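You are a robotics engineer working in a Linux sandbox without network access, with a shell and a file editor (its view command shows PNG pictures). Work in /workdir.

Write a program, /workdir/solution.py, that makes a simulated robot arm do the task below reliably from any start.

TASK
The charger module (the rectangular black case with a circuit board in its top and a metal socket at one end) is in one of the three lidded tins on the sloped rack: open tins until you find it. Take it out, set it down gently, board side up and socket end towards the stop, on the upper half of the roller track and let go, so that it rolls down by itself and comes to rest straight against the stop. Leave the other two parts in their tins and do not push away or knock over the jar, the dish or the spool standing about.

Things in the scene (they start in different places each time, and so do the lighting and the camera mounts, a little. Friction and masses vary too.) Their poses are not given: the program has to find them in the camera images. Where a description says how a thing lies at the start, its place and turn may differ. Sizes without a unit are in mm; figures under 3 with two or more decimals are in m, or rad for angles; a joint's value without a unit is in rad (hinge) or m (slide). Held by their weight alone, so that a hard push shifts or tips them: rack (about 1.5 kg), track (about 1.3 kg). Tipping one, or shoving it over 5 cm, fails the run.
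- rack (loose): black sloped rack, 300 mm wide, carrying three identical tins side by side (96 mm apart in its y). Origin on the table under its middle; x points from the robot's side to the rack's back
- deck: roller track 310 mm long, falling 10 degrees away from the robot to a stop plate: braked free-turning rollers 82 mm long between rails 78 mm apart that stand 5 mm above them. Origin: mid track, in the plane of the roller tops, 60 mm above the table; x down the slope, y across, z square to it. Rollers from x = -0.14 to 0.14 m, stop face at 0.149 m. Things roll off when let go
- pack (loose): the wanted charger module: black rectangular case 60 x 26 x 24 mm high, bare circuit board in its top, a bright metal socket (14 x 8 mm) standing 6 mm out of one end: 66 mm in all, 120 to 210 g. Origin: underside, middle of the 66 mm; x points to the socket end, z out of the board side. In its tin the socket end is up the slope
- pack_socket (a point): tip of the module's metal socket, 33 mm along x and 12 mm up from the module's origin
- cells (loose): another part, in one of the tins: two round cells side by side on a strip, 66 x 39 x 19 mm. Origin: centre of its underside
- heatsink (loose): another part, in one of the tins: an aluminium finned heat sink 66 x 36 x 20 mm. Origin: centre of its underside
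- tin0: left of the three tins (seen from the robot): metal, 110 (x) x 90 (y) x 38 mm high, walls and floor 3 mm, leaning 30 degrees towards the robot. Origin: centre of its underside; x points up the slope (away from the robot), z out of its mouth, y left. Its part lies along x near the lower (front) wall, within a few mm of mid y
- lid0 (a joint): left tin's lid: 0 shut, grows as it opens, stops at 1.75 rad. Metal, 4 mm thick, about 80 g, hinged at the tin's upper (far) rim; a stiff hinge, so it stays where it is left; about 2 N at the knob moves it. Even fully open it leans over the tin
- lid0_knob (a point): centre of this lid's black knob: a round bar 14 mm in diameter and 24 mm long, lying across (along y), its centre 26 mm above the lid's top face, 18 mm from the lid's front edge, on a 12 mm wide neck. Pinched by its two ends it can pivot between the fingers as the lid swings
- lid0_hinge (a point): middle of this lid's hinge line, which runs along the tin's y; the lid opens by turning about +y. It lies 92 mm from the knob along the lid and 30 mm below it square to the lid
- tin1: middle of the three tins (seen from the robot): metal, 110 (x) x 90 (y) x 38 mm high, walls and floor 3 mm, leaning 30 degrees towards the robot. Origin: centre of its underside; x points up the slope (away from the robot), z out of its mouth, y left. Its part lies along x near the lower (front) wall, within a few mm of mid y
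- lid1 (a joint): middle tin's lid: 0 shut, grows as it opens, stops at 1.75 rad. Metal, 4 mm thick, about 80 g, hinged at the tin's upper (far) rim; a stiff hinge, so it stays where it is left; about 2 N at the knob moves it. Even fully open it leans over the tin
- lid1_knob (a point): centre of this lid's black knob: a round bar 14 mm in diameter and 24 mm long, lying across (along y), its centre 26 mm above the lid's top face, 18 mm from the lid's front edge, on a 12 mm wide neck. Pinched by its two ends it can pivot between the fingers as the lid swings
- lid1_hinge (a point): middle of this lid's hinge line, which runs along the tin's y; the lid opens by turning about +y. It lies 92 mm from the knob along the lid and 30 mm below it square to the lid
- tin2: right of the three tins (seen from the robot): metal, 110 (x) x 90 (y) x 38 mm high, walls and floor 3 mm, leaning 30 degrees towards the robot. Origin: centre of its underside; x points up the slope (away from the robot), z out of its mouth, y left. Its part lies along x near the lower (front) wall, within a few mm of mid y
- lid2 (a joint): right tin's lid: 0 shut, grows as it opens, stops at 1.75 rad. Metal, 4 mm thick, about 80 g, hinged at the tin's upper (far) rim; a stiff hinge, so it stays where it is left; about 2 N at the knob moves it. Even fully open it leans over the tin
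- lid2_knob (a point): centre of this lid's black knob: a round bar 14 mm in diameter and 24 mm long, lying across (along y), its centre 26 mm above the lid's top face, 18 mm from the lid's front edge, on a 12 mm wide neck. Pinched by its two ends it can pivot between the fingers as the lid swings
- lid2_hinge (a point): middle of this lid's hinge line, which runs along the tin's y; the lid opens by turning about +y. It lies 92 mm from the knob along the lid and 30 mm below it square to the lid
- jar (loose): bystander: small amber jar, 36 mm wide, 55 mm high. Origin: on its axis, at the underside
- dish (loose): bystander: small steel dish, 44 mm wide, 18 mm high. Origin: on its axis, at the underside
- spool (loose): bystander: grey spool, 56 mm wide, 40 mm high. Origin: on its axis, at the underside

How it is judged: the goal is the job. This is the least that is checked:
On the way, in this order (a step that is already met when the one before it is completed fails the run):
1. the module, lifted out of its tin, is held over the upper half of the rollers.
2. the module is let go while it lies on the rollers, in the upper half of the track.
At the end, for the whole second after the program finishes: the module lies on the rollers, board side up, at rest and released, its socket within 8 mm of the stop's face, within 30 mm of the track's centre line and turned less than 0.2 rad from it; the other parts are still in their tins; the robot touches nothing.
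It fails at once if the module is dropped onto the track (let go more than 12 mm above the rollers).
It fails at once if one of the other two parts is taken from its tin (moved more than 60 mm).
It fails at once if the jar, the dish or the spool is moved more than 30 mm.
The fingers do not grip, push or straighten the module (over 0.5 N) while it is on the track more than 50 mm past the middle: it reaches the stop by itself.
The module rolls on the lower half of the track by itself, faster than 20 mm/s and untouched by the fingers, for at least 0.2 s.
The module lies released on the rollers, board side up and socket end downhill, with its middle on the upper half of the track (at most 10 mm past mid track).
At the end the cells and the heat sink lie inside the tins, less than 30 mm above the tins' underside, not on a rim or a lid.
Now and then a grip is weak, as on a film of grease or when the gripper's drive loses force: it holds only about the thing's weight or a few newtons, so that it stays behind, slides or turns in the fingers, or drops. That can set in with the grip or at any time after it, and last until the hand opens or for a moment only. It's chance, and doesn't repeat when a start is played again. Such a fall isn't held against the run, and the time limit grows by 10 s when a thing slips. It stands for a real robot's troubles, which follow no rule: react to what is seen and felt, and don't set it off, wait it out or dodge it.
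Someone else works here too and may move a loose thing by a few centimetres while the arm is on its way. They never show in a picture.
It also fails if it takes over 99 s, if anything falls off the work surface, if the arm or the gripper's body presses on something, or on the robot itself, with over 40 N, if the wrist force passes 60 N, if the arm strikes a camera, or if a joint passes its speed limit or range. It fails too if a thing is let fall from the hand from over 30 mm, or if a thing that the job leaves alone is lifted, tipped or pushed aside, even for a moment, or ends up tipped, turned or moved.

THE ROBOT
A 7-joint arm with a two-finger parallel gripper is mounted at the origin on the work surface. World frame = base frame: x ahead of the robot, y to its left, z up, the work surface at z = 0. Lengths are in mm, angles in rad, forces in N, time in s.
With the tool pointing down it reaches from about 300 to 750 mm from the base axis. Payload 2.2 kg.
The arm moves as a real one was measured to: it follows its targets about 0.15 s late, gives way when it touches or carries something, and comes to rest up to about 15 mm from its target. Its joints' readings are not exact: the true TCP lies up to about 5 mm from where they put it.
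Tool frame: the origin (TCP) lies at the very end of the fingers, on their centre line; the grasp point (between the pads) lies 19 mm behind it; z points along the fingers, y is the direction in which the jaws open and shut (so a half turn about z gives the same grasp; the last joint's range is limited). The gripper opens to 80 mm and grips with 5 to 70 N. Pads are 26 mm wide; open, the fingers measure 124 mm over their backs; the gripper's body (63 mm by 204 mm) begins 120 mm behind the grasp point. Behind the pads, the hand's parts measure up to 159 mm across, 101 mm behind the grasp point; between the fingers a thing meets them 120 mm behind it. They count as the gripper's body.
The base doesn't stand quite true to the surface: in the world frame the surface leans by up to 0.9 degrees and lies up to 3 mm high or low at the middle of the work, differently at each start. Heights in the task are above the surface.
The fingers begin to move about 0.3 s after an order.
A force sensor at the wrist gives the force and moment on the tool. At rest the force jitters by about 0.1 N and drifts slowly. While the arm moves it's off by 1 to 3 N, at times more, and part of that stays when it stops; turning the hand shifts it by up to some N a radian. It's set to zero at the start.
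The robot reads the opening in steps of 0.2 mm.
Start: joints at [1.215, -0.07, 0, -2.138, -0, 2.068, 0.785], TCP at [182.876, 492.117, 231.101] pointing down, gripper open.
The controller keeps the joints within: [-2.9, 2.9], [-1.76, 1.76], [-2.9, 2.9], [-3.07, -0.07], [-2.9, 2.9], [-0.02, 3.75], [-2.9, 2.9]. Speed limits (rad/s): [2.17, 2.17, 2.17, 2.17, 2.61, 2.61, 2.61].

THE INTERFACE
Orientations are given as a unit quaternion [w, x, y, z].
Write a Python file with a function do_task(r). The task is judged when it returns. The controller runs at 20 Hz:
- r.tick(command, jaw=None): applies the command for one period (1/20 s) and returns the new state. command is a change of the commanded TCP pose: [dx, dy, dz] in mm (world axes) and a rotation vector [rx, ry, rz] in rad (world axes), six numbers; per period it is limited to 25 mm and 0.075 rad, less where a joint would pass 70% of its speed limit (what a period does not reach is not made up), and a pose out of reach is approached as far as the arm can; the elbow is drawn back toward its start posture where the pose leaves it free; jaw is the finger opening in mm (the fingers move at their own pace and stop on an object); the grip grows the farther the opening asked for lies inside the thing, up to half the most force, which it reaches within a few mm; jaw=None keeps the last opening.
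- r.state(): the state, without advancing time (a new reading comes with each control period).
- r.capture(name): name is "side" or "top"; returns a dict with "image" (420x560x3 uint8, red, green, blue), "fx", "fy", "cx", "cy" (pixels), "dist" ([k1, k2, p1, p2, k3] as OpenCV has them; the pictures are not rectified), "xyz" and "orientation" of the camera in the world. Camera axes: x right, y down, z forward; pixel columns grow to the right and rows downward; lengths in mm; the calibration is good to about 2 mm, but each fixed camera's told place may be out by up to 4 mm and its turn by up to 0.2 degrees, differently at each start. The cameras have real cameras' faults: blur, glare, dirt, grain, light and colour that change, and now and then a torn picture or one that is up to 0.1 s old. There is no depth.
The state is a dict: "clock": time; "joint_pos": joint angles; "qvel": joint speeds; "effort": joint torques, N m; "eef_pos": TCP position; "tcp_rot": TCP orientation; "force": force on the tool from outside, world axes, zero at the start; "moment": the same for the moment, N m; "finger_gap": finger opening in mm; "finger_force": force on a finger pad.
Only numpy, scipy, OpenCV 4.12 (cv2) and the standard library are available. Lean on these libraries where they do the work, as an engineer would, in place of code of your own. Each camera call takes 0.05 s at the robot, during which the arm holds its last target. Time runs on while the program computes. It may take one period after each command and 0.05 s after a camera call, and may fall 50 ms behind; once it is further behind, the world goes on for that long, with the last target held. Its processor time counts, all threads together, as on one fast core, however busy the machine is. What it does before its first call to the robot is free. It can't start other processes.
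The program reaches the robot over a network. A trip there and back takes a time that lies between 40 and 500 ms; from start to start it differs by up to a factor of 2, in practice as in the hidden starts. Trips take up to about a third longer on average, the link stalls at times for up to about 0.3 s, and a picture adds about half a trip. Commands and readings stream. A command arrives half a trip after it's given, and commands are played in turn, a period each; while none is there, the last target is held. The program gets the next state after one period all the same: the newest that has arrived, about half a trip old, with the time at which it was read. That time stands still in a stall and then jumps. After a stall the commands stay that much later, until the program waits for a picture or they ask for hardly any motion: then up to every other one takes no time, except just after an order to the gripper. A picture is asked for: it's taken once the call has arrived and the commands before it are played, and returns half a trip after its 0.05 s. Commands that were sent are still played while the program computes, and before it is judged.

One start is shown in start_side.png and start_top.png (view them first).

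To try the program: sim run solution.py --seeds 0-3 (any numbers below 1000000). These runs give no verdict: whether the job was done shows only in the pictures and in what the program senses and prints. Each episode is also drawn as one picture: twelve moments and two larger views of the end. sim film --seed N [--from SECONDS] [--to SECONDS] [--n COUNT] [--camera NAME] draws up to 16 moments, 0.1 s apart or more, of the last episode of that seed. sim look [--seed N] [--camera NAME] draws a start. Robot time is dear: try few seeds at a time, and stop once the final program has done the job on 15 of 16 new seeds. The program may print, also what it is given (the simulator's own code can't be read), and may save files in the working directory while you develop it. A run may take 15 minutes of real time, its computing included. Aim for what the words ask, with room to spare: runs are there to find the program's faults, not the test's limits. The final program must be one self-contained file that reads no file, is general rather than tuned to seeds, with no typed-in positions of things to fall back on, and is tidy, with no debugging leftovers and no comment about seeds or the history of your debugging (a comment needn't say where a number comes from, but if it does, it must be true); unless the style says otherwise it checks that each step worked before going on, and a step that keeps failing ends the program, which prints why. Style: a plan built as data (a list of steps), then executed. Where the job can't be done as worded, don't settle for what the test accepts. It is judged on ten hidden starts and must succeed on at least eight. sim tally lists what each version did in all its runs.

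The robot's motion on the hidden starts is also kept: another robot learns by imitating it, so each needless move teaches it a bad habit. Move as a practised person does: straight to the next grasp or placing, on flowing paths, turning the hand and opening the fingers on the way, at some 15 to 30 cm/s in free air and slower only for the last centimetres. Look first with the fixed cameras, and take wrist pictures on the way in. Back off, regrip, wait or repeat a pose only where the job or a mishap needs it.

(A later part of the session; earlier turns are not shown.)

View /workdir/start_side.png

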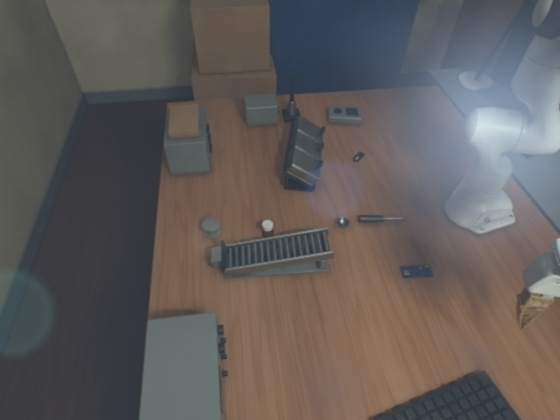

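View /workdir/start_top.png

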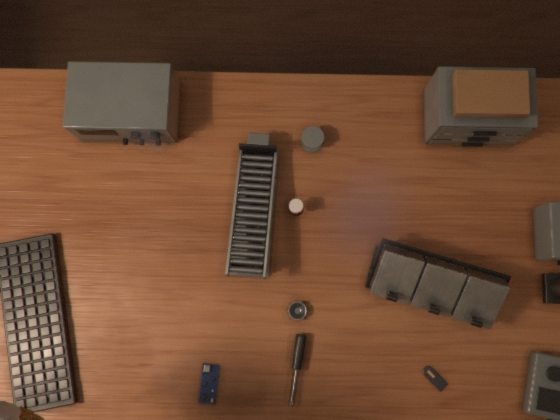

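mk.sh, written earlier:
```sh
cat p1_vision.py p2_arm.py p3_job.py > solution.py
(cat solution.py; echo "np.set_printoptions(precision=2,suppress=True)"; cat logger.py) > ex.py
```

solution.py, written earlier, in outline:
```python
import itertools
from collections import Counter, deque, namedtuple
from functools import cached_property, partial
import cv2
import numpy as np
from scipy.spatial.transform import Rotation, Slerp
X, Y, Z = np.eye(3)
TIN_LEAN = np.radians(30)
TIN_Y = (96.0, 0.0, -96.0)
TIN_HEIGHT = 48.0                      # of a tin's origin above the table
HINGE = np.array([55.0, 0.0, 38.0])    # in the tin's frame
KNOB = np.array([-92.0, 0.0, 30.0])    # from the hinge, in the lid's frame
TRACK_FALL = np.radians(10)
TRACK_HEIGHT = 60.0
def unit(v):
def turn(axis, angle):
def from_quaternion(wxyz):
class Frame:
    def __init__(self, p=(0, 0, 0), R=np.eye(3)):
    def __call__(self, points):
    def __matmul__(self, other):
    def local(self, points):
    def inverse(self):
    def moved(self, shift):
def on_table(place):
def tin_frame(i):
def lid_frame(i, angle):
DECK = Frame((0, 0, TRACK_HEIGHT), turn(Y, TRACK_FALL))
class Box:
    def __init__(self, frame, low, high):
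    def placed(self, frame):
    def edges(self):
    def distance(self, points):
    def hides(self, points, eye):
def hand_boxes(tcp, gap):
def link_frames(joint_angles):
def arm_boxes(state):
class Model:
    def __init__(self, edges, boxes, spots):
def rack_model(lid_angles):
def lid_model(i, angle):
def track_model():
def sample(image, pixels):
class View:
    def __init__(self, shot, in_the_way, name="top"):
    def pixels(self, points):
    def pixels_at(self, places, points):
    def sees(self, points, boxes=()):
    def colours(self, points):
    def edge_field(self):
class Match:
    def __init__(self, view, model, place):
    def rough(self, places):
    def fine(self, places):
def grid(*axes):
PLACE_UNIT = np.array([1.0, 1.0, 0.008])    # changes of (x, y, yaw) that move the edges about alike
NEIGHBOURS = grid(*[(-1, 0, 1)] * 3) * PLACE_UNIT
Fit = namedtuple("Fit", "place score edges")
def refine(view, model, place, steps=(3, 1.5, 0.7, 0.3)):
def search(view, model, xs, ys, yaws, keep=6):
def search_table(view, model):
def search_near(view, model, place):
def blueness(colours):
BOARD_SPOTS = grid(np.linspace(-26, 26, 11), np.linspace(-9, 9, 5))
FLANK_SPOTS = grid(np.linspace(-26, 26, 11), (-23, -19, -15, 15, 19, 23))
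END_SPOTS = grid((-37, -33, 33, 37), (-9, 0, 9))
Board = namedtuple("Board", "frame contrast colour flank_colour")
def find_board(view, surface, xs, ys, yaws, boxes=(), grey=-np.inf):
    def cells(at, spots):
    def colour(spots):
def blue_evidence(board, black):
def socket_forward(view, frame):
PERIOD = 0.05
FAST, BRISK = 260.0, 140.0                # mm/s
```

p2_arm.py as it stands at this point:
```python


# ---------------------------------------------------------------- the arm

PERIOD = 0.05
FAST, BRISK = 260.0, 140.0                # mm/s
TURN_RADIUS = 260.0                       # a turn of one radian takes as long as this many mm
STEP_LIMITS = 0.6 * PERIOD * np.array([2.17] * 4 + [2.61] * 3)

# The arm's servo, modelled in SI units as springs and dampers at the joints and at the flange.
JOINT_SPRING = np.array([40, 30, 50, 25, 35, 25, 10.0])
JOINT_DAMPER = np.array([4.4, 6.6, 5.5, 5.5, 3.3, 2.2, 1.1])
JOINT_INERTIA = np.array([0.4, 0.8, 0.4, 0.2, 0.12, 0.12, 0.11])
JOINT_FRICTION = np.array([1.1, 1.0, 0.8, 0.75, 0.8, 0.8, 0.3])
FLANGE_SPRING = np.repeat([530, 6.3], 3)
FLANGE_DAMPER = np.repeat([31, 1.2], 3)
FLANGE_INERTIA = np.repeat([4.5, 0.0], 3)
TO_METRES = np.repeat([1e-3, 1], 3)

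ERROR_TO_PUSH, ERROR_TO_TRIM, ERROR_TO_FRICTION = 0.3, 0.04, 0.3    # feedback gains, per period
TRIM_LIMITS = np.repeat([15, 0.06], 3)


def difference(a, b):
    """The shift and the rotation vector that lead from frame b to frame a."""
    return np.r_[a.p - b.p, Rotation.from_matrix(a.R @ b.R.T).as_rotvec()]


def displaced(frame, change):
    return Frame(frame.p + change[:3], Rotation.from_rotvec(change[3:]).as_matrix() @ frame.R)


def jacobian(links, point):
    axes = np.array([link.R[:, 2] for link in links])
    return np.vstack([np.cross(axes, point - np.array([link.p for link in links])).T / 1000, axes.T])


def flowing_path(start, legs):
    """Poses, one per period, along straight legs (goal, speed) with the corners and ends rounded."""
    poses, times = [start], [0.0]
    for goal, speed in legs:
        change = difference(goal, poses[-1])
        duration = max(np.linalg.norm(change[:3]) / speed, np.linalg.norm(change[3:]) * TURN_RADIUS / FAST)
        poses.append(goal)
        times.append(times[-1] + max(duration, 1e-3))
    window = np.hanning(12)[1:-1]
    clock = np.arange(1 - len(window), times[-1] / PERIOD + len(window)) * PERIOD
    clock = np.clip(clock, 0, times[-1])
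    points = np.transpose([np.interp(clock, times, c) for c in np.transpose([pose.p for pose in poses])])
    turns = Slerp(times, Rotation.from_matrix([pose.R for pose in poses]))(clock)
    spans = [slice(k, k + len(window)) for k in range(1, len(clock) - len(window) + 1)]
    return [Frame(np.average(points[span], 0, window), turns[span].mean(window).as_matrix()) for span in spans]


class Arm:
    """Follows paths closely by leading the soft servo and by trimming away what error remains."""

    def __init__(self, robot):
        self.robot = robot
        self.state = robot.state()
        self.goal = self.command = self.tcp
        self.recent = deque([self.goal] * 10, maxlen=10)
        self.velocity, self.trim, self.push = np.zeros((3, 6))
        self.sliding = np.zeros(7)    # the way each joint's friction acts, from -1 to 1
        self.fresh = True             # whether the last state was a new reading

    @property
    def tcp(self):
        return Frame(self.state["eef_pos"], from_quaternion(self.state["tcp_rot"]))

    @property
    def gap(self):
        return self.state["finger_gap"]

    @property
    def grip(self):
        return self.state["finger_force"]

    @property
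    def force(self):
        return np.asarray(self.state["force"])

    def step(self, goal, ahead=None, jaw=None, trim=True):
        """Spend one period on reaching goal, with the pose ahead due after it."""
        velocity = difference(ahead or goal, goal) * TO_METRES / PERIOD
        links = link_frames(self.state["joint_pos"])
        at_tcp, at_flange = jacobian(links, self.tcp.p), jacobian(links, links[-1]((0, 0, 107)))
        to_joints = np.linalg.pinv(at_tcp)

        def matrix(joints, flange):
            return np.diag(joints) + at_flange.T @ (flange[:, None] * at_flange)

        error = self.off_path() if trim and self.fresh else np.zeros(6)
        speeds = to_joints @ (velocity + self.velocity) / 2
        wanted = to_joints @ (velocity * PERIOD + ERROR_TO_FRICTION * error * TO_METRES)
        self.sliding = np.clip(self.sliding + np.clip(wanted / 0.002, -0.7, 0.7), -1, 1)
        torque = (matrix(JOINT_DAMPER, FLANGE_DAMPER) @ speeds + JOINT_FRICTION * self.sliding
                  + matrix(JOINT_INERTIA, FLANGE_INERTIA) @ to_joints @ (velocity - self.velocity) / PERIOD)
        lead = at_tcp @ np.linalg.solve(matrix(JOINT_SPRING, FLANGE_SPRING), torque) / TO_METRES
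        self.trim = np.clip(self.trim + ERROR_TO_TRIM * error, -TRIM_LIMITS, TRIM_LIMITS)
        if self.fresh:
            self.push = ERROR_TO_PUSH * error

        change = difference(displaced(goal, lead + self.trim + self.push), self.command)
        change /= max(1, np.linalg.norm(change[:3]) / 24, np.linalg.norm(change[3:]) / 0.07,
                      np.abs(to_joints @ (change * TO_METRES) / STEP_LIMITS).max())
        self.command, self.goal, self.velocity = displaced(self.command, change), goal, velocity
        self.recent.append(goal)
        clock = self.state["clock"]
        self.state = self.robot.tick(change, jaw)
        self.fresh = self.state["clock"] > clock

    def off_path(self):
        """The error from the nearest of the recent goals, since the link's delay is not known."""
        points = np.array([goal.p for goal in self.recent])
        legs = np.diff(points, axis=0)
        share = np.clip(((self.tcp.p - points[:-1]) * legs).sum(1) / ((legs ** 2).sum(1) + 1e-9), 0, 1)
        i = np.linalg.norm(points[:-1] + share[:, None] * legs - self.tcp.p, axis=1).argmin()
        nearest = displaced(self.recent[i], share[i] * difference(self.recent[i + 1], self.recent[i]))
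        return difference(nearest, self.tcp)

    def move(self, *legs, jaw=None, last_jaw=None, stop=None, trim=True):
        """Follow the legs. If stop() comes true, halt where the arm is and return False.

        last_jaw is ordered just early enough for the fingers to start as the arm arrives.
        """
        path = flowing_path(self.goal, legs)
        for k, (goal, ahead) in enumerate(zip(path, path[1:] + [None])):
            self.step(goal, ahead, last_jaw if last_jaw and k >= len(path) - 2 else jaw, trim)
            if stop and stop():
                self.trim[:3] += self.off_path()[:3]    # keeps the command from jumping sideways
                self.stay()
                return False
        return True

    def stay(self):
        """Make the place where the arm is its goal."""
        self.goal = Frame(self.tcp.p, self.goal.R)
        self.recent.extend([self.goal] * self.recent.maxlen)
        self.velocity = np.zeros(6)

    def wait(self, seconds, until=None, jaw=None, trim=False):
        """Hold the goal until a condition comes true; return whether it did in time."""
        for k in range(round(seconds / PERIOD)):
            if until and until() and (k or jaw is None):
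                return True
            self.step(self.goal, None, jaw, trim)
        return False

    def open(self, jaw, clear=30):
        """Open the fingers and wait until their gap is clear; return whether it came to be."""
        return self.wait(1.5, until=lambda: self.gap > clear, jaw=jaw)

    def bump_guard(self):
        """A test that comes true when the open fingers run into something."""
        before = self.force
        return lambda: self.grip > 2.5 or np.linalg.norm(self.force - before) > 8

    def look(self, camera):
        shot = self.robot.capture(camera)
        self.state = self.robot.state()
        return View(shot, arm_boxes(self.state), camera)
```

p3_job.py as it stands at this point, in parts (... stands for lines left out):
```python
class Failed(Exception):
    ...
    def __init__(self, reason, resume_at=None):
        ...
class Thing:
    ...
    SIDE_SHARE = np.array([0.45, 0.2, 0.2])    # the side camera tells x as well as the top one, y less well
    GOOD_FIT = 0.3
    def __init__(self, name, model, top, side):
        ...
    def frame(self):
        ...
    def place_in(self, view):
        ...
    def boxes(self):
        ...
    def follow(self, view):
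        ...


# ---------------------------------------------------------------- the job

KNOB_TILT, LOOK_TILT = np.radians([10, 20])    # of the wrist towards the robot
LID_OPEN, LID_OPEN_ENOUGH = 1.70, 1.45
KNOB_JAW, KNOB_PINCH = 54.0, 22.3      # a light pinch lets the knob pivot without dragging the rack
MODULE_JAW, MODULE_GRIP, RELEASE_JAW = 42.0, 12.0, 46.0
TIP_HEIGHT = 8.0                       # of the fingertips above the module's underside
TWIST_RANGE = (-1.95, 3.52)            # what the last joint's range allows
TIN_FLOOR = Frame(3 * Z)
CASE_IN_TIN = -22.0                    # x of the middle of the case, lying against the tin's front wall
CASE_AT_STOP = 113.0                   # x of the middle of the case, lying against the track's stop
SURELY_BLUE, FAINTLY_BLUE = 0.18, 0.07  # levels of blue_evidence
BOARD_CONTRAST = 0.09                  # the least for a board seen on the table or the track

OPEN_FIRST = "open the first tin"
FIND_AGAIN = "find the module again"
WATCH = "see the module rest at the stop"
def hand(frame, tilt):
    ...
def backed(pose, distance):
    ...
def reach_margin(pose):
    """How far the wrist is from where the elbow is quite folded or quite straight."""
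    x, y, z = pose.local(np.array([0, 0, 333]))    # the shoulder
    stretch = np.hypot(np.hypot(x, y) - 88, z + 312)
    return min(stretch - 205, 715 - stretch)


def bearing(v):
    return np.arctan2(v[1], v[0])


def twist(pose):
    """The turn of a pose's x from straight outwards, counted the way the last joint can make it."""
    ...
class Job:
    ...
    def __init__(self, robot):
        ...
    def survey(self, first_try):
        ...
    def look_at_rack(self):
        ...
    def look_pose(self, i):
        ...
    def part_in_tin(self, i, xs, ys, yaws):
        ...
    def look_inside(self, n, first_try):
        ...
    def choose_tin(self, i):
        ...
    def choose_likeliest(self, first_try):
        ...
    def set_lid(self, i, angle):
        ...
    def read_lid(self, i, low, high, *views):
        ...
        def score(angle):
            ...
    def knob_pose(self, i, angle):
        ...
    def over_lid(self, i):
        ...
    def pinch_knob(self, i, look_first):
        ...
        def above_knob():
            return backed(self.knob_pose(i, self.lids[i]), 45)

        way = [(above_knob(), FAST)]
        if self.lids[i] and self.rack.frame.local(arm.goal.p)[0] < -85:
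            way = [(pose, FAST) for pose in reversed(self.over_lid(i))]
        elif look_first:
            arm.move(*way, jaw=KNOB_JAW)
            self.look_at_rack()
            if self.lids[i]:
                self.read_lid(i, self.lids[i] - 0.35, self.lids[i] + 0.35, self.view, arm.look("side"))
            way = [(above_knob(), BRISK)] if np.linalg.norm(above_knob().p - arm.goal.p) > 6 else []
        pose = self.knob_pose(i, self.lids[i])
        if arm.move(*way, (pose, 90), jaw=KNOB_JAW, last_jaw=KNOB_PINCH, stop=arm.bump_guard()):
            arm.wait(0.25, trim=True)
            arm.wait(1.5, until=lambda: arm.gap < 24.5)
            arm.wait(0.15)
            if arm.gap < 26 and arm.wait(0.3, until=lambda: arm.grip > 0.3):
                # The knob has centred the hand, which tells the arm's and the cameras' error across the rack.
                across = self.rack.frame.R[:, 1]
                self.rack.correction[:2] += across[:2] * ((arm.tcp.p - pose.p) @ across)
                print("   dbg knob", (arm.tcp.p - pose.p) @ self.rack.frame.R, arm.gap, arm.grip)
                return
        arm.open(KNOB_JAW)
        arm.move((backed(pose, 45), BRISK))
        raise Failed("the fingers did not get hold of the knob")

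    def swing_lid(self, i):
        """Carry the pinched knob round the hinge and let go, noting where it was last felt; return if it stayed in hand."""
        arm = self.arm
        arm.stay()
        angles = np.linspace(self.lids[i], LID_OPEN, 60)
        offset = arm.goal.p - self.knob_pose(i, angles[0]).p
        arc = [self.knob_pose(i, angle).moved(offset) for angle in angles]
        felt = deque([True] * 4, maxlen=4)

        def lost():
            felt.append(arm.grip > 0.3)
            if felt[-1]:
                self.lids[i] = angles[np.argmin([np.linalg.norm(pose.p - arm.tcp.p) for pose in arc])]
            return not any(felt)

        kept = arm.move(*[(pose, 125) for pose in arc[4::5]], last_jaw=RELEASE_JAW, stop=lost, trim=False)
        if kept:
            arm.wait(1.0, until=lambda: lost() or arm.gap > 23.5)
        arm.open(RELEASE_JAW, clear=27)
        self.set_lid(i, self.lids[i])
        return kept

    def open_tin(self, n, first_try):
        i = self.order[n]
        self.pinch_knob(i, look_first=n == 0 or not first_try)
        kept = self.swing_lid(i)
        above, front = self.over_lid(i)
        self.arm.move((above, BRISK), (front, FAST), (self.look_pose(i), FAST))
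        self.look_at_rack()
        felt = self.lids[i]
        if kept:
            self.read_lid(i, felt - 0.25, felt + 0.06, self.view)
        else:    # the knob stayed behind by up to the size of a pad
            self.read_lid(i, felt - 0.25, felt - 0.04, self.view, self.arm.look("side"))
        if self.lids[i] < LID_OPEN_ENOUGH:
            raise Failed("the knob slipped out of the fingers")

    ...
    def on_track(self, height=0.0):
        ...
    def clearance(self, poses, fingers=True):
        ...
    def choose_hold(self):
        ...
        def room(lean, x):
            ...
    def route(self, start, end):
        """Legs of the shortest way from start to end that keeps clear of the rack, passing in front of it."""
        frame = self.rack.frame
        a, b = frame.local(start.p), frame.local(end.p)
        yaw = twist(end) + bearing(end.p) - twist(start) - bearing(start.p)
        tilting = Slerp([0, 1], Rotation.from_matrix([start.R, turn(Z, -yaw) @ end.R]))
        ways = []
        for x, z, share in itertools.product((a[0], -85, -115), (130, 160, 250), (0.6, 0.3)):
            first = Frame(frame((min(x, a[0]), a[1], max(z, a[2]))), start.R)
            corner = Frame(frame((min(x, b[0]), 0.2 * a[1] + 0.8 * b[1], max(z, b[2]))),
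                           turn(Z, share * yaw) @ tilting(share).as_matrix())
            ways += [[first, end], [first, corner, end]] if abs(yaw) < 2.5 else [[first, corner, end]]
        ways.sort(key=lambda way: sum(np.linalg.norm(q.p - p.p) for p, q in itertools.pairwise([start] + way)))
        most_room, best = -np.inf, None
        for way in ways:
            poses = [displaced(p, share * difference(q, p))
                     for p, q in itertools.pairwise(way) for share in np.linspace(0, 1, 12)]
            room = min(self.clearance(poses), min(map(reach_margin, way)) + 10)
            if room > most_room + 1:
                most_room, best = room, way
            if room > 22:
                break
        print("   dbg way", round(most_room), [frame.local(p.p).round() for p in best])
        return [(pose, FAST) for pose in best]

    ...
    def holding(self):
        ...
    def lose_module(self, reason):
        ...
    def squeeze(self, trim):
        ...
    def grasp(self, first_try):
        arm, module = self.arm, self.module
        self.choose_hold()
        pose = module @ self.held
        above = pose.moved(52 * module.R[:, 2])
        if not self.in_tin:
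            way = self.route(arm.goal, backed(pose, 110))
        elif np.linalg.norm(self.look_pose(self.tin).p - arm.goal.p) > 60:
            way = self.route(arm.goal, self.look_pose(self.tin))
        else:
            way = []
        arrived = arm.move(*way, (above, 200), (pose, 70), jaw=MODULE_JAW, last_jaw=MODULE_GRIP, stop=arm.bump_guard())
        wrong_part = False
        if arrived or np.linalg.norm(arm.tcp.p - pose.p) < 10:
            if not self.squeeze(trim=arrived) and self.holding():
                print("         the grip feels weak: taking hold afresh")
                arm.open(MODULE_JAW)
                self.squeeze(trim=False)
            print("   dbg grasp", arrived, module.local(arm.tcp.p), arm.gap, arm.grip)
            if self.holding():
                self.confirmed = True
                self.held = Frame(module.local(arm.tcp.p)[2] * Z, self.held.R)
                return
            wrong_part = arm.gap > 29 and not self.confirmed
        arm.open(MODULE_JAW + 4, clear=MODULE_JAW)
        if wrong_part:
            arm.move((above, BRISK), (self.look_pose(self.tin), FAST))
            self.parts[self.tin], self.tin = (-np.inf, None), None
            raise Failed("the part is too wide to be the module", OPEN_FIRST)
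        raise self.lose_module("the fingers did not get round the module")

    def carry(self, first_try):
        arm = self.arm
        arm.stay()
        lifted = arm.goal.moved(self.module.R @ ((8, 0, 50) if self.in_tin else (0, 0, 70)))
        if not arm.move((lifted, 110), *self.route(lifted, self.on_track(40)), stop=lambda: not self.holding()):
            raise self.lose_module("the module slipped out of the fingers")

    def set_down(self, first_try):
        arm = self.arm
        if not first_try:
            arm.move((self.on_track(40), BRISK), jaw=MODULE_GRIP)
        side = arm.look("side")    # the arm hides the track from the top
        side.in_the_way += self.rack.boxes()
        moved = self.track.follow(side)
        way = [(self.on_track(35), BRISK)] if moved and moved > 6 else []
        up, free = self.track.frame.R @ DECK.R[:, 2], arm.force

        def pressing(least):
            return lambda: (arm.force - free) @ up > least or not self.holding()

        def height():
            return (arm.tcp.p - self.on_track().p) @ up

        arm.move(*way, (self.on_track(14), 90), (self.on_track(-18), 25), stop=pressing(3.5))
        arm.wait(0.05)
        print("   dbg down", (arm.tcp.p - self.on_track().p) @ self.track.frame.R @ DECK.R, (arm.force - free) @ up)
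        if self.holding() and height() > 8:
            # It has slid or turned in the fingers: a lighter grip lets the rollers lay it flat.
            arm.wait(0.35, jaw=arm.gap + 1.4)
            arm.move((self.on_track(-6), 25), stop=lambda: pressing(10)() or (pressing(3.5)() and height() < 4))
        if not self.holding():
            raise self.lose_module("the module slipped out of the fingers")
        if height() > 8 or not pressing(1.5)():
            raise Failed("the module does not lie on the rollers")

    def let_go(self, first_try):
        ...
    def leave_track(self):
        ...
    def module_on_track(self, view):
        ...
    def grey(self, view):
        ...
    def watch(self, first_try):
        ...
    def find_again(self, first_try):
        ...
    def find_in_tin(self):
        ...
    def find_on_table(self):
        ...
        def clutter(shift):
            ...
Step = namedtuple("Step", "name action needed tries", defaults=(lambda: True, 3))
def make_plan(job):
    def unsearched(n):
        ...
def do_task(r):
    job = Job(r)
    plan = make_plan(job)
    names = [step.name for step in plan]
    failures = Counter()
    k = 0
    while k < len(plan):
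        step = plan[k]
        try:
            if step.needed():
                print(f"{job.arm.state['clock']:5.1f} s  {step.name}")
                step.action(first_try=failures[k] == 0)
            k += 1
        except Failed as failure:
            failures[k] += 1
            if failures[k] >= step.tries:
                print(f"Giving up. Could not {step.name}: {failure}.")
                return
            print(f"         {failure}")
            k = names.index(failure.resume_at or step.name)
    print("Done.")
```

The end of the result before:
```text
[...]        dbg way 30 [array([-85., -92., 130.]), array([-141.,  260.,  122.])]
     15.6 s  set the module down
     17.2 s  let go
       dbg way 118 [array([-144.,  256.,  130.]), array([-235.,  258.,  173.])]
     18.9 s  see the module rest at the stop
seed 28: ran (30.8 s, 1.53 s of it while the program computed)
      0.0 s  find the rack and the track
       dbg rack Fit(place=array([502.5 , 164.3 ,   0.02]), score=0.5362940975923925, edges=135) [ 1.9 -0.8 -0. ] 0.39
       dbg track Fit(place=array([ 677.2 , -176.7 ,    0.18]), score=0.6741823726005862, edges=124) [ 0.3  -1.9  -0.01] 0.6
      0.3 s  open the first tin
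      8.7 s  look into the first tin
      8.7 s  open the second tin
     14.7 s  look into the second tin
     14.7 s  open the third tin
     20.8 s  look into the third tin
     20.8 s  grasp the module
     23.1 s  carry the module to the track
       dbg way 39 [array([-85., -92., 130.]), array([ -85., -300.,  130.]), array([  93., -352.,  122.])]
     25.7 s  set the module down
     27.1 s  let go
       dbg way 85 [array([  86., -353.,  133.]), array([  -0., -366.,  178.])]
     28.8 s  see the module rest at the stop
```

```bash
cd /workdir; python3 - <<'E'
def rep(s,a,b):
    assert a in s,a
    return s.replace(a,b)
s=open('p2_arm.py').read()
s=rep(s,'''stop=None, trim=True):
        """Follow the legs. If stop() comes true, halt where the arm is and return False.

        last_jaw is ordered''','''stop=None, halt=True, trim=True):
        """Follow the legs. If stop() comes true, return False, having halted the arm or else let it run out.

        last_jaw is ordered''')
s=rep(s,'''                self.trim[:3] += self.off_path()[:3]    # keeps the command from jumping sideways
                self.stay()
''','''                if halt:
                    self.trim[:3] += self.off_path()[:3]    # keeps the command from jumping sideways
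                    self.sliding[:] = 0
                    self.stay()
''')
open('p2_arm.py','w').write(s)
s=open('p3_job.py').read()
s=rep(s,'''        if not arm.move((lifted, 110), *self.route(lifted, self.on_track(40)), stop=lambda: not self.holding()):''','''        legs = [(lifted, 110)] + self.route(lifted, self.on_track(40))
        if not arm.move(*legs, stop=lambda: not self.holding(), halt=False):''')
s=rep(s,'''        for x, z, share in itertools.product((a[0], -85, -115), (130, 160, 250), (0.6, 0.3)):''','''        corners = ((0.8, 0.6), (0.8, 0.3), (1.0, 0.5))    # shares of the way along the rack and of the turn
        for x, z, (along, share) in itertools.product((a[0], -85, -115), (130, 160, 250), corners):''')
s=rep(s,"0.2 * a[1] + 0.8 * b[1]","a[1] + along * (b[1] - a[1])")
s=rep(s,"            if room > most_room + 1:","            if room > most_room + 3:")
s=rep(s,"= 42.0, 12.0, 46.0","= 40.0, 12.0, 46.0")
s=rep(s,'''        pose = module @ self.held
        above''','''        pose = module @ self.held
        if self.in_tin:    # share the room between the module and the tin's walls
            tin = self.rack.frame @ tin_frame(self.tin)
            pose = pose.moved(-np.clip(0.4 * tin.local(module.p)[1], -3, 3) * tin.R[:, 1])
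        above''')
s=rep(s,"(above, 200)","(above, 180)")
s=rep(s,"clear=MODULE_JAW)","clear=MODULE_JAW + 1)")
s=s.replace("height() > 8","height() > 10").replace("pressing(1.5)","pressing(0.8)").replace("(self.on_track(-18), 25)","(self.on_track(-18), 23)")
open('p3_job.py','w').write(s)
E
sh mk.sh
cat > lay.py <<'E'

_carry=Job.carry
def carry(self,first_try):
    if not first_try: return _carry(self,first_try)
    arm=self.arm;arm.stay();lifted=arm.goal.moved(self.module.R@(8,0,50))
    p=self.rack.frame((-150,TIN_Y[self.tin],0));T=on_table((p[0],p[1],bearing(p)+@@))
    down=T@self.held;arm.move((lifted,110),*self.route(lifted,down.moved(130*Z)),(down.moved(15*Z),BRISK));f=arm.force
    arm.move((down.moved(-15*Z),25),stop=lambda:(arm.force-f)[2]>3);arm.open(46);arm.move((arm.goal.moved(100*Z),FAST));print('laid',T.p,T.R[:,0])
    raise self.lose_module('test')
Job.carry=carry
E
(cat ex.py; sed "s/@@/3.0/" lay.py) > ex2.py; sim run ex2.py --seeds 17 | grep -vE "dbg (follow top|rack|track|lid|knob)|look into"
cat > slid.py <<'E'

_carry=Job.carry
def carry(self,first_try):
    arm=self.arm;arm.stay();arm.wait(.5,jaw=27)
    T=self.module;arm.move((T@Frame((0,0,2),turn(Y,-.42))@self.held,60));arm.wait(1.,jaw=12)
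    return _carry(self,first_try)
Job.carry=carry
E
cat ex.py slid.py > ex2.py; sim run ex2.py --seeds 19 | grep -vE "dbg (follow top|rack|track|lid|knob)|look into"
```

```text
seed 17: stopped at 29.22 s: the arm or the gripper's body pressed on something with over 40 N (29.22 s, 2.13 s of it while the program computed)
  peaks (forces smoothed over 0.04 s; joint_speed as a share of its limit): {'wrist_N': 9.0, 'joint_speed': 0.7}
  printed:
      0.0 s  find the rack and the track
      0.3 s  open the first tin
       dbg blue 0 0.725 [-22.  -1.   3.]
      9.0 s  grasp the module
       dbg hold [ 0.99  0.   -0.14] -85
       dbg grasp True [-0.17 -1.27  7.35] 23.94 35.51535665988922
     11.4 s  carry the module to the track
       dbg way 59 [array([-115.,   94.,  130.]), array([-150.,   96.,  137.]), array([-150.,   96.,  137.])]
    laid [408.98 282.11   0.  ] [-0.9  -0.45  0.  ]
             test
     19.4 s  find the module again
       dbg blue 0 0.114 [-22.  24.   3.]
       dbg way 48 [array([-96.,  95., 168.]), array([-309.,  173.,  240.])]
       dbg blue 0 0.11 [-22.  24.   3.]
       dbg on track (np.float32(0.031517528), array([-36., -24.,   0.]))
       dbg table 408 292 0.21341811 (np.float32(0.23224673), array([402., 288.,   0.]))
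       dbg table [-0.91 -0.41  0.  ] 0 0.24233182
     24.8 s  grasp the module
       dbg hold [ 0.99  0.   -0.14] -85
       dbg way 71 [array([-309.,  173.,  240.]), array([-169.,   95.,  130.]), array([-169.,   95.,  117.])]
             the fingers did not get round the module
     26.3 s  find the module again
       dbg way 76 [array([-460.,  224.,  250.]), array([-555.,  326.,  240.])]
       dbg on track (np.float32(0.03194306), array([-36., -26.,  -0.]))
       dbg table 408 292 0.2151558 (np.float32(0.23780742), array([402., 288.,   0.]))
       dbg table [-0.91 -0.41  0.  ] 0 0.1910342
     28.0 s  grasp the module
       dbg hold [ 0.99  0.   -0.14] -85
       dbg way 90 [array([-555.,  326.,  240.]), array([-169.,   95.,  117.])]
    log logs/r38.pkl
seed 17 drawn, picture: /workdir/pics/film_50_17.png
1 run
seed 19: ran (24.47 s, 1.48 s of it while the program computed)
  peaks (forces smoothed over 0.04 s; joint_speed as a share of its limit): {'wrist_N': 7.13, 'joint_speed': 0.71}
  printed:
      0.0 s  find the rack and the track
      0.3 s  open the first tin
       dbg blue 2 0.625 [-22.   2.   3.]
     10.4 s  grasp the module
       dbg hold [ 0.99  0.   -0.14] -85
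       dbg grasp False [-1.78  0.44  7.16] 23.769000000000002 35.0018048286438
     12.8 s  carry the module to the track
       dbg way 37 [array([-43., -98., 250.]), array([-43., 243., 250.]), array([ 27., 328., 121.])]
     18.9 s  set the module down
       dbg follow side 0.64 113 [0.  0.3 0. ] other 0.64
       dbg down [-4.37 -2.62  3.02] 8.394061623907348
     20.7 s  let go
       dbg way 134 [array([ 15., 324., 132.]), array([-66., 309., 177.])]
     22.4 s  see the module rest at the stop
       dbg on track (np.float32(0.31356537), array([114.,  -0.,   0.]))
       dbg on track (np.float32(0.314542), array([114.,  -0.,   0.]))
             it rests at x 114 mm, y -0 mm, turned -0.00 rad
    Done.
    log logs/r39.pkl
seed 19 drawn, picture: /workdir/pics/film_51_19.png
1 run
```

```bash
cd /workdir; python3 - <<'E'
from solution import *
import pickle
np.set_printoptions(precision=2,suppress=True,linewidth=200)
L=pickle.load(open(f'logs/r38.pkl','rb'))['L']
for s in [s for s in L if s['clock']>12][::6]: print(s['tag'][-18:],round(s['clock'],2),s['ref'].round(),s['eef_pos'].round(),s['joint_pos'],s['force'].round(1),round(s['finger_force'],1))
E
```

View /workdir/pics/film_50_17.png

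```text
do_task/carry/move 12.01 [509. 310.  90.] [519. 311.  70.] [ 0.62  0.22 -0.1  -2.39 -0.4   2.97  1.4 ] [ 1.4 -0.9 -0.4] 34.9
do_task/carry/move 12.31 [458. 295. 122.] [483. 305. 105.] [ 0.65  0.06 -0.09 -2.49 -0.4   2.9   1.42] [ 2.2  1.3 -1.7] 34.9
do_task/carry/move 12.61 [438. 289. 131.] [444. 286. 127.] [ 0.67 -0.1  -0.1  -2.63 -0.34  2.87  1.24] [-0.8 -1.2 -0.7] 34.9
do_task/carry/move 12.91 [432. 288. 132.] [436. 293. 128.] [ 0.76 -0.12 -0.17 -2.64 -0.11  2.87  0.78] [1.5 0.7 0.2] 34.9
do_task/carry/move 13.21 [426. 286. 134.] [431. 285. 132.] [ 0.81 -0.13 -0.24 -2.6   0.01  2.76  0.4 ] [ 0.6 -0.  -0.5] 34.9
do_task/carry/move 13.51 [420. 285. 135.] [423. 285. 136.] [ 0.84 -0.13 -0.28 -2.55  0.12  2.65  0.03] [ 0.7  0.4 -1. ] 34.9
do_task/carry/move 13.81 [413. 283. 136.] [415. 285. 136.] [ 0.84 -0.1  -0.29 -2.48  0.17  2.51 -0.36] [-0.5 -0.  -1.2] 34.9
do_task/carry/move 14.11 [409. 282. 137.] [412. 286. 135.] [ 0.84 -0.04 -0.29 -2.38  0.17  2.37 -0.7 ] [-0.1 -0.5 -1.4] 34.9
do_task/carry/move 14.41 [409. 282. 137.] [411. 285. 136.] [ 0.84 -0.05 -0.28 -2.38  0.13  2.37 -0.88] [-1.2  0.1 -1.3] 34.9
do_task/carry/move 14.71 [409. 282. 137.] [410. 283. 137.] [ 0.82 -0.06 -0.25 -2.4   0.1   2.38 -1.05] [-1.3 -0.3 -0.6] 34.9
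do_task/carry/move 15.01 [409. 282. 137.] [408. 285. 137.] [ 0.82 -0.06 -0.23 -2.4   0.07  2.38 -1.3 ] [-1.6 -1.2 -1.5] 34.9
do_task/carry/move 15.31 [409. 282. 137.] [408. 284. 136.] [ 0.81 -0.06 -0.22 -2.4   0.02  2.38 -1.49] [-1.6 -1.3 -1.6] 34.9
do_task/carry/move 15.61 [409. 282. 136.] [409. 284. 136.] [ 0.81 -0.09 -0.2  -2.45 -0.02  2.45 -1.77] [-0.9 -1.5 -2. ] 34.9
do_task/carry/move 15.91 [409. 282. 107.] [408. 283. 135.] [ 0.81 -0.11 -0.2  -2.49 -0.04  2.5  -2.06] [-0.3 -0.7 -1.2] 34.9
do_task/carry/move 16.21 [409. 282.  66.] [406. 279. 105.] [ 0.8  -0.07 -0.2  -2.55 -0.05  2.62 -2.22] [-0.  -2.2 -2.4] 34.9
do_task/carry/move 16.51 [409. 282.  29.] [409. 281.  63.] [ 0.79  0.05 -0.17 -2.55 -0.05  2.73 -2.18] [-0.6 -2.5 -2.2] 34.9
do_task/carry/move 16.81 [409. 282.  22.] [407. 286.  28.] [ 0.76  0.14 -0.14 -2.55  0.01  2.83 -2.17] [-0.8 -0.9 -1.9] 34.9
do_task/carry/move 17.11 [409. 282.  19.] [410. 280.  23.] [ 0.73  0.15 -0.12 -2.55  0.02  2.84 -2.22] [ 0.1 -1.5 -1.6] 34.9
do_task/carry/move 17.4 [409. 282.  12.] [411. 277.  20.] [ 0.72  0.16 -0.12 -2.55 -0.    2.85 -2.23] [-0.2 -2.  -1.5] 34.9
do_task/carry/move 17.71 [409. 282.   4.] [409. 280.  12.] [ 0.72  0.18 -0.11 -2.55 -0.01  2.87 -2.19] [-1.  -1.3 -1.1] 34.9
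carry/open/wait 18.01 [410. 282.   9.] [411. 286.   9.] [ 0.72  0.2  -0.1  -2.54 -0.01  2.89 -2.18] [-0.3 -3.1  4.1] 35.0
carry/open/wait 18.31 [410. 282.   9.] [412. 286.   9.] [ 0.7   0.2  -0.08 -2.54 -0.01  2.89 -2.18] [-0.4 -1.9 -0.6] 35.0
do_task/carry/move 18.61 [410. 282.  10.] [412. 285.   9.] [ 0.7   0.2  -0.08 -2.54 -0.01  2.89 -2.18] [-0.2 -1.9  0.4] 0.0
do_task/carry/move 18.91 [410. 282.  55.] [412. 284.  11.] [ 0.7   0.19 -0.08 -2.54 -0.01  2.88 -2.19] [-0.3 -2.  -1.3] 0.0
do_task/carry/move 19.21 [410. 282. 107.] [408. 285.  69.] [ 0.7   0.03 -0.08 -2.55 -0.03  2.72 -2.19] [ 0.2 -1.2  0.9] 0.0
sk/find_again/move 19.51 [411. 282. 109.] [403. 279. 108.] [ 0.69 -0.08 -0.08 -2.55 -0.03  2.6  -2.19] [-0.4 -2.   0.5] 0.0
sk/find_again/move 19.81 [414. 283. 114.] [413. 281. 114.] [ 0.68 -0.07 -0.08 -2.52 -0.05  2.59 -2.19] [ 0.1 -2.  -0.3] 0.0
sk/find_again/move 20.11 [419. 285. 120.] [415. 286. 115.] [ 0.68 -0.05 -0.06 -2.49 -0.1   2.57 -2.39] [ 0.3 -1.5 -0.5] 0.0
sk/find_again/move 20.41 [424. 287. 125.] [420. 287. 120.] [ 0.68 -0.05 -0.05 -2.47 -0.16  2.55 -2.68] [ 0.8 -3.5  0.6] 0.0
sk/find_again/move 20.71 [430. 288. 131.] [427. 285. 126.] [ 0.75 -0.05 -0.13 -2.46 -0.21  2.54 -2.86] [ 0.6 -1.8  0.2] 0.0
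sk/find_again/move 21.01 [435. 290. 137.] [431. 286. 133.] [ 1.17 -0.08 -0.54 -2.46 -0.3   2.53 -2.88] [ 0.2 -2.7  0.6] 0.0
sk/find_again/move 21.31 [440. 291. 143.] [440. 288. 146.] [ 1.63 -0.15 -1.   -2.44 -0.48  2.5  -2.88] [ 0.7 -2.9  0.4] 0.0
sk/find_again/move 21.61 [445. 293. 149.] [446. 283. 161.] [ 2.01 -0.42 -1.31 -2.4  -0.92  2.28 -2.88] [ 0.9 -2.   1.1] 0.0
sk/find_again/move 21.91 [450. 295. 155.] [440. 274. 163.] [ 2.18 -0.82 -1.35 -2.38 -1.25  1.9  -2.88] [ 1.  -1.2  0.4] 0.0
sk/find_again/move 22.21 [455. 296. 161.] [436. 281. 172.] [ 2.33 -1.21 -1.3  -2.38 -1.51  1.5  -2.88] [ 2.6 -1.9  2.9] 0.0
sk/find_again/move 22.51 [460. 298. 167.] [397. 311. 119.] [ 2.41 -1.48 -1.36 -2.42 -1.63  1.41 -2.88] [ 0.9 -3.6  0.6] 0.0
sk/find_again/move 22.81 [462. 298. 168.] [383. 335. 109.] [ 2.41 -1.42 -1.4  -2.45 -1.63  1.55 -2.89] [ 2.1 -0.3  0.2] 0.0
sk/find_again/move 23.52 [440. 299. 175.] [387. 321. 127.] [ 2.37 -1.1  -1.38 -2.51 -1.58  1.7  -2.89] [ 4.6 -3.4  0.2] 0.0
sk/find_again/move 23.81 [369. 303. 197.] [300. 339. 127.] [ 2.47 -1.26 -1.3  -2.61 -1.56  1.53 -2.88] [-0.1 -0.9  1.1] 0.0
sk/find_again/move 24.12 [295. 308. 221.] [217. 339. 163.] [ 2.65 -1.56 -1.14 -2.72 -1.54  1.19 -2.88] [ 1.5 -1.   1.6] 0.0
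sk/find_again/move 24.42 [240. 311. 239.] [132. 344. 173.] [ 2.82 -1.73 -1.06 -2.74 -1.44  1.09 -2.88] [ 0.5 -2.1  0.2] 0.0
do_task/grasp/move 25.4 [236. 311. 240.] [118. 338. 184.] [ 2.87 -1.73 -1.01 -2.75 -1.41  1.05 -2.88] [ 1.6 -0.4  0.7] 0.0
do_task/grasp/move 25.7 [256. 307. 226.] [110. 334. 180.] [ 2.88 -1.73 -1.02 -2.77 -1.4   1.05 -2.89] [3.7 1.1 3.2] 0.0
grasp/open/wait 26.0 [ 76. 317. 165.] [ 49. 296. 148.] [ 2.9  -1.73 -1.04 -2.94 -1.37  1.1  -2.89] [ 0.5 -0.9  0.9] 0.0
grasp/open/wait 26.3 [ 76. 317. 165.] [-10. 290. 136.] [ 2.9  -1.62 -1.05 -2.98 -1.31  1.32 -2.81] [2.  0.7 1. ] 0.0
sk/find_again/move 26.72 [ 76. 317. 187.] [-56. 292. 125.] [ 2.9  -1.12 -0.95 -2.94 -1.12  1.73 -2.67] [2.3 0.8 1. ] 0.0
sk/find_again/move 27.02 [ 61. 326. 243.] [-111.  316.  166.] [ 2.9  -0.78 -0.7  -2.79 -0.87  1.9  -2.76] [-0.9  1.3  4.1] 0.0
sk/find_again/move 27.32 [ -2. 362. 244.] [-124.  329.  169.] [ 2.9  -0.61 -0.63 -2.73 -0.82  1.93 -2.87] [ 3.1  1.  -2.5] 0.0
sk/find_again/move 27.62 [-43. 386. 240.] [-209.  327.  154.] [ 2.9  -0.49 -0.51 -2.75 -0.82  2.17 -2.87] [-0.5 -1.4  0.6] 0.0
do_task/grasp/move 28.57 [-42. 387. 239.] [-224.  354.  147.] [ 2.89 -0.37 -0.52 -2.69 -0.87  2.25 -2.88] [0.8 0.2 1. ] 0.0
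do_task/grasp/move 28.88 [  7. 374. 226.] [-197.  335.  125.] [ 2.89 -0.41 -0.53 -2.78 -0.95  2.24 -2.89] [0.3 0.  0.9] 0.0
do_task/grasp/move 29.18 [ 75. 357. 206.] [-150.  308.   72.] [ 2.89 -0.55 -0.74 -3.02 -1.37  2.35 -2.89] [2.1 0.6 0.1] 0.0
```

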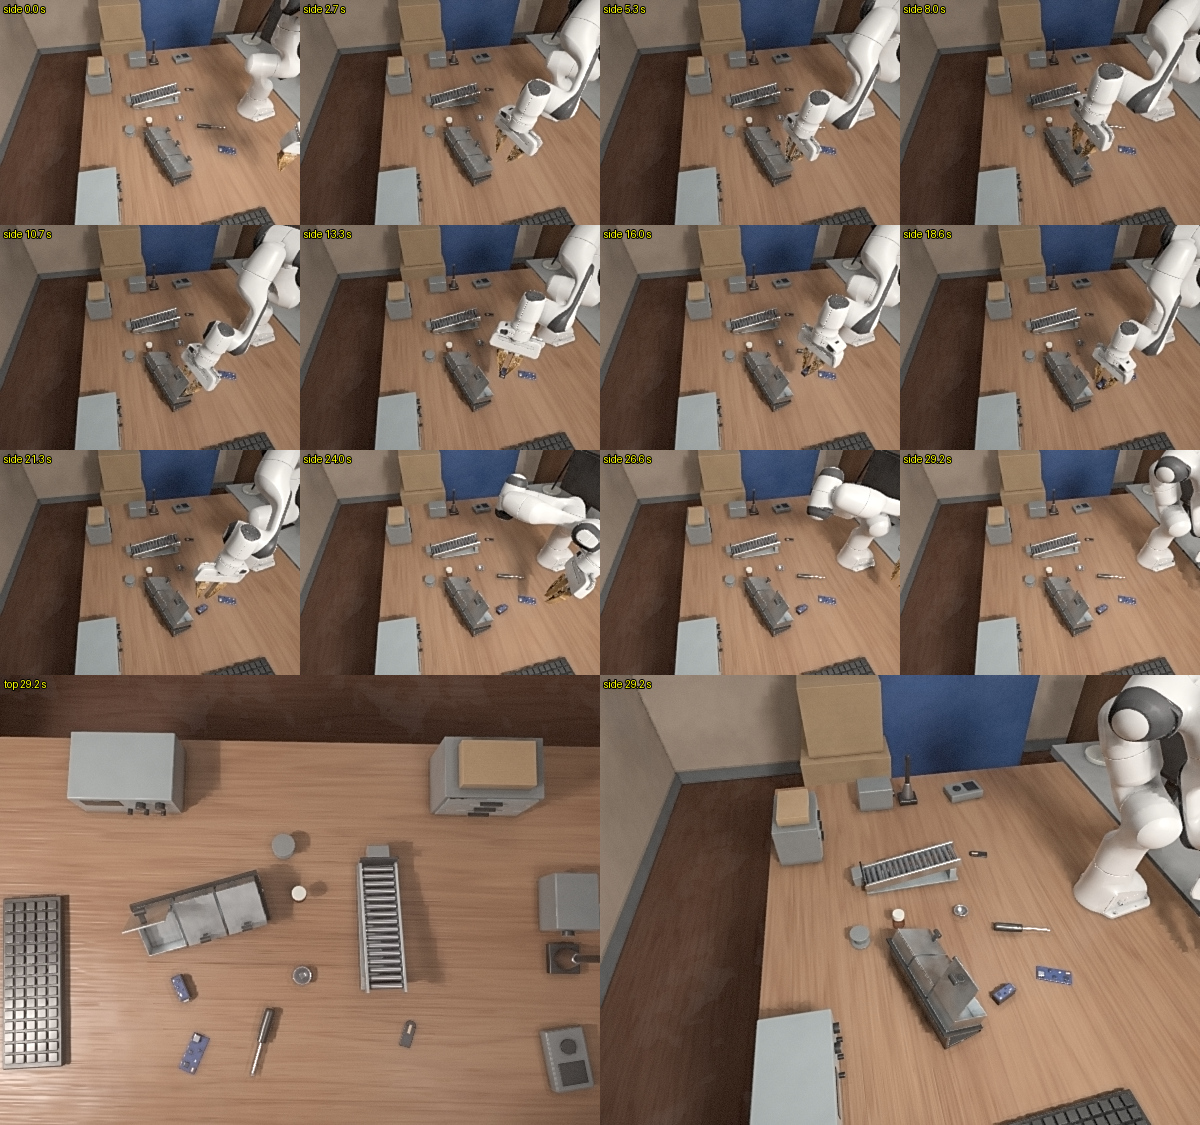

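```bash
cd /workdir; python3 - <<'E'
def rep(s,a,b):
    assert a in s,a
    return s.replace(a,b)
j=open('p3_job.py').read()
a=j.index('def bearing');b=j.index('class Job')
tw=j[a:b];j=j[:a]+j[b:]
j=rep(j,"TWIST_RANGE = (-1.95, 3.52)            # what the last joint's range allows\n","")
j=rep(j,'''        yaw = twist(end) + bearing(end.p) - twist(start) - bearing(start.p)
        tilting = Slerp([0, 1], Rotation.from_matrix([start.R, turn(Z, -yaw) @ end.R]))
''','')
a=j.index('        for x, z, (along, share)');b=j.index('        ways.sort')
j=j[:a]+'''        for x, z, (along, share) in itertools.product((a[0], -85, -115), (130, 160, 250), corners):
            first = Frame(frame((min(x, a[0]), a[1], max(z, a[2]))), start.R)
            corner = Frame(frame((min(x, b[0]), a[1] + along * (b[1] - a[1]), max(z, b[2]))), turned[share])
            ways += [[first, end], [first, corner, end]]
'''+j[b:]
j=rep(j,"of the turn\n","of the turn\n        turned = {share: between(start, end, [share])[0].R for _, share in corners}\n")
j=rep(j,'''            poses = [displaced(p, share * difference(q, p))
                     for p, q in itertools.pairwise(way) for share in np.linspace(0, 1, 12)]
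''','''            poses = [pose for p, q in itertools.pairwise(way) for pose in between(p, q, np.linspace(0, 1, 12))]
''')
a=j.index('                # The knob has centred');b=j.index('                print("   dbg knob')
j=j[:a]+j[b:]
j=rep(j,'''        kept = self.swing_lid(i)
''','''        pinched, angle = self.arm.tcp.p, self.lids[i]
        self.centre_on(pinched, i, angle, limit=15)
        kept = self.swing_lid(i)
''')
j=rep(j,'''        felt = self.lids[i]
''','''        self.centre_on(pinched, i, angle, limit=5)    # the pinch itself may have nudged the rack
        felt = self.lids[i]
''')
j=rep(j,'''    def swing_lid(''','''    def centre_on(self, pinched, i, angle, limit):
        """A pinched knob centres the hand, which tells the arm's and the cameras' error across the rack."""
        across = self.rack.frame.R[:, 1]
        error = (pinched - self.knob_pose(i, angle).p) @ across
        if abs(error) < limit:
            self.rack.correction[:2] += error * across[:2]

    def swing_lid(''')
j=rep(j,'''    print("Done.")''','''        except OffPath as failure:
            print(f"Giving up. Could not {step.name}: {failure}.")
            return
    print("Done.")''')
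open('p3_job.py','w').write(j)

s=open('p2_arm.py').read()
s=rep(s,"STEP_LIMITS =","TWIST_RANGE = (-1.95, 3.52)               # what the last joint's range allows\nSTEP_LIMITS =")
s=rep(s,"def flowing_path(",tw+'''def between(start, end, shares):
    """Poses along the straight way from start to end, turning the way round that the last joint can."""
    yaw = twist(end) + bearing(end.p) - twist(start) - bearing(start.p)
    tilts = Slerp([0, 1], Rotation.from_matrix([start.R, turn(Z, -yaw) @ end.R]))(shares)
    turns = (Rotation.from_rotvec(np.outer(shares, yaw * Z)) * tilts).as_matrix()
    return [Frame(start.p + share * (end.p - start.p), R) for share, R in zip(shares, turns)]


def flowing_path(''')
s=rep(s,'''        change = difference(goal, poses[-1])
        duration = max(np.linalg.norm(change[:3]) / speed, np.linalg.norm(change[3:]) * TURN_RADIUS / FAST)
        poses.append(goal)
        times.append(times[-1] + max(duration, 1e-3))
''','''        for pose in between(poses[-1], goal, [0.5, 1]):
            change = difference(pose, poses[-1])
            times.append(times[-1] + max(np.linalg.norm(change[:3]) / speed, np.linalg.norm(change[3:]) / TURN_SPEED, 1e-3))
            poses.append(pose)
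''')
s=rep(s,"TURN_RADIUS = 260.0                       # a turn of one radian takes as long as this many mm","TURN_SPEED = 1.0                          # rad/s")
s=rep(s,'''class Arm:''','''class OffPath(Exception):
    """The arm is far from where it was sent, so no further move is safe."""


class Arm:''')
s=rep(s,'''        self.recent = deque([self.goal] * 10, maxlen=10)
''','''        self.recent = deque([self.goal] * 10, maxlen=10)
        self.trail = deque([self.goal.p], maxlen=40)
''')
s=rep(s,'''        self.fresh = self.state["clock"] > clock
''','''        self.fresh = self.state["clock"] > clock
        self.trail.append(goal.p)
        if np.linalg.norm(np.array(self.trail) - self.state["eef_pos"], axis=1).min() > 55:
            raise OffPath("the arm does not follow its path")
''')
open('p2_arm.py','w').write(s)
E
sh mk.sh; (cat ex.py; sed "s/@@/3.0/" lay.py) > ex2.py; sim run ex2.py --seeds 17 | grep -vE "dbg (follow top|rack|track|lid|knob)|look into"
(cat ex.py; sed "s/@@/drop29/" inject.py) > ex2.py; sim run ex2.py --seeds 12 | grep -vE "dbg (follow top|rack|track|lid)|look into"
```

```text
seed 17: ran (51.12 s, 2.35 s of it while the program computed)
  peaks (forces smoothed over 0.04 s; joint_speed as a share of its limit): {'wrist_N': 7.99, 'joint_speed': 0.61}
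  printed:
      0.0 s  find the rack and the track
      0.3 s  open the first tin
       dbg blue 0 0.728 [-22.  -1.   3.]
      9.0 s  grasp the module
       dbg hold [ 0.99  0.   -0.14] -85
       dbg grasp True [-0.2  -1.24  7.42] 23.94 35.48103287816048
     11.3 s  carry the module to the track
       dbg way 44 [array([-115.,   94.,  130.]), array([-150.,   96.,  137.])]
    laid [409.35 281.15   0.  ] [-0.9  -0.44  0.  ]
             test
     19.3 s  find the module again
       dbg blue 0 0.113 [-22.  24.   3.]
       dbg way 48 [array([-95.,  95., 168.]), array([-308.,  174.,  240.])]
       dbg blue 0 0.107 [-22.  24.   3.]
       dbg on track (np.float32(0.029849073), array([-36., -26.,  -0.]))
       dbg table 408 288 0.21462472 (np.float32(0.23560414), array([402., 284.,   0.]))
       dbg table [-0.88 -0.47  0.  ] 0 0.19773299
     25.1 s  grasp the module
       dbg hold [ 0.99  0.   -0.14] -85
       dbg way 90 [array([-308.,  174.,  240.]), array([-170.,   90.,  117.])]
       dbg grasp True [ 0.84 -1.07 10.04] 24.453000000000003 20.709253437817097
     30.4 s  carry the module to the track
       dbg way 66 [array([-156.,   94.,  130.]), array([-213., -370.,  124.])]
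             the module slipped out of the fingers
     30.9 s  find the module again
       dbg way 86 [array([-156.,   94.,  130.]), array([-315.,  183.,  240.])]
       dbg on track (np.float32(0.031109102), array([-36., -26.,  -0.]))
       dbg table 408 292 0.21333878 (np.float32(0.24161682), array([402., 286.,   0.]))
       dbg table [-0.88 -0.47  0.  ] 0 0.19145174
     34.9 s  grasp the module
       dbg hold [ 0.99  0.   -0.14] -85
       dbg way 90 [array([-315.,  183.,  240.]), array([-170.,   92.,  117.])]
       dbg grasp True [ 0.82 -1.43  9.2 ] 23.427 34.994361475110054
     40.2 s  carry the module to the track
       dbg way 66 [array([-156.,   96.,  130.]), array([-214., -370.,  123.])]
     45.1 s  set the module down
       dbg follow side 0.54 120 [0. 0. 0.] other 0.54
       dbg down [ 1.53  1.1  -5.37] 5.212367735130725
     47.1 s  let go
       dbg way 150 [array([-220., -367.,  130.]), array([-305., -347.,  168.])]
     48.9 s  see the module rest at the stop
       dbg on track (np.float32(0.2696135), array([111.,  10.,   0.]))
       dbg on track (np.float32(0.26763177), array([111.,  10.,   0.]))
             it rests at x 111 mm, y 10 mm, turned 0.00 rad
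    Done.
    log logs/r40.pkl
seed 17 drawn, picture: /workdir/pics/film_52_17.png
1 run
seed 12: ran (28.63 s, 2.47 s of it while the program computed)
  peaks (forces smoothed over 0.04 s; joint_speed as a share of its limit): {'wrist_N': 4.2, 'joint_speed': 0.55}
  printed:
      0.0 s  find the rack and the track
      0.3 s  open the first tin
       dbg knob [-1.57 -4.91 -2.15] 22.401 5.419577336870134
       dbg blue 2 0.005 [-22.  10.   3.]
     10.4 s  open the second tin
       dbg knob [-1.01  0.07 -0.34] 22.401 5.247854590415955
       dbg blue 1 0.504 [-22.  -0.   3.]
     16.6 s  grasp the module
       dbg hold [ 0.99  0.   -0.14] -85
       dbg grasp True [0.07 0.68 7.36] 23.769000000000002 34.98023450374603
     18.9 s  carry the module to the track
       dbg way 27 [array([-85.,   1., 130.]), array([-62., 372., 121.])]
             the module slipped out of the fingers
     20.8 s  find the module again
       dbg way 86 [array([-70., 247., 130.]), array([-211.,  370.,  240.])]
       dbg blue 1 0.004 [-22.  24.   3.]
       dbg on track (np.float32(0.032943666), array([102.,  28.,   0.]))
       dbg table 688 -24 0.010312822 (np.float32(0.026524752), array([696., -22.,   0.]))
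             the module is not to be seen with its board side up
     22.3 s  find the module again
       dbg way 100 [array([-212.,  370.,  240.]), array([-204.,   66.,  240.])]
       dbg blue 1 0.006 [-14.  24.   3.]
       dbg on track (np.float32(0.03385164), array([102.,  28.,   0.]))
       dbg table 684 -24 0.011802342 (np.float32(0.027019262), array([672., -34.,   0.]))
             the module is not to be seen with its board side up
     24.5 s  find the module again
       dbg way 100 [array([-203.,   68.,  240.]), array([-209.,  371.,  240.])]
       dbg blue 1 -0.003 [-22.  24.   3.]
       dbg on track (np.float32(0.035243697), array([102.,  28.,   0.]))
       dbg table 688 -24 0.012637867 (np.float32(0.027709514), array([678., -20.,   0.]))
    Giving up. Could not find the module again: the module is not to be seen with its board side up.
    log logs/r41.pkl
seed 12 drawn, picture: /workdir/pics/film_53_12.png
1 run
```

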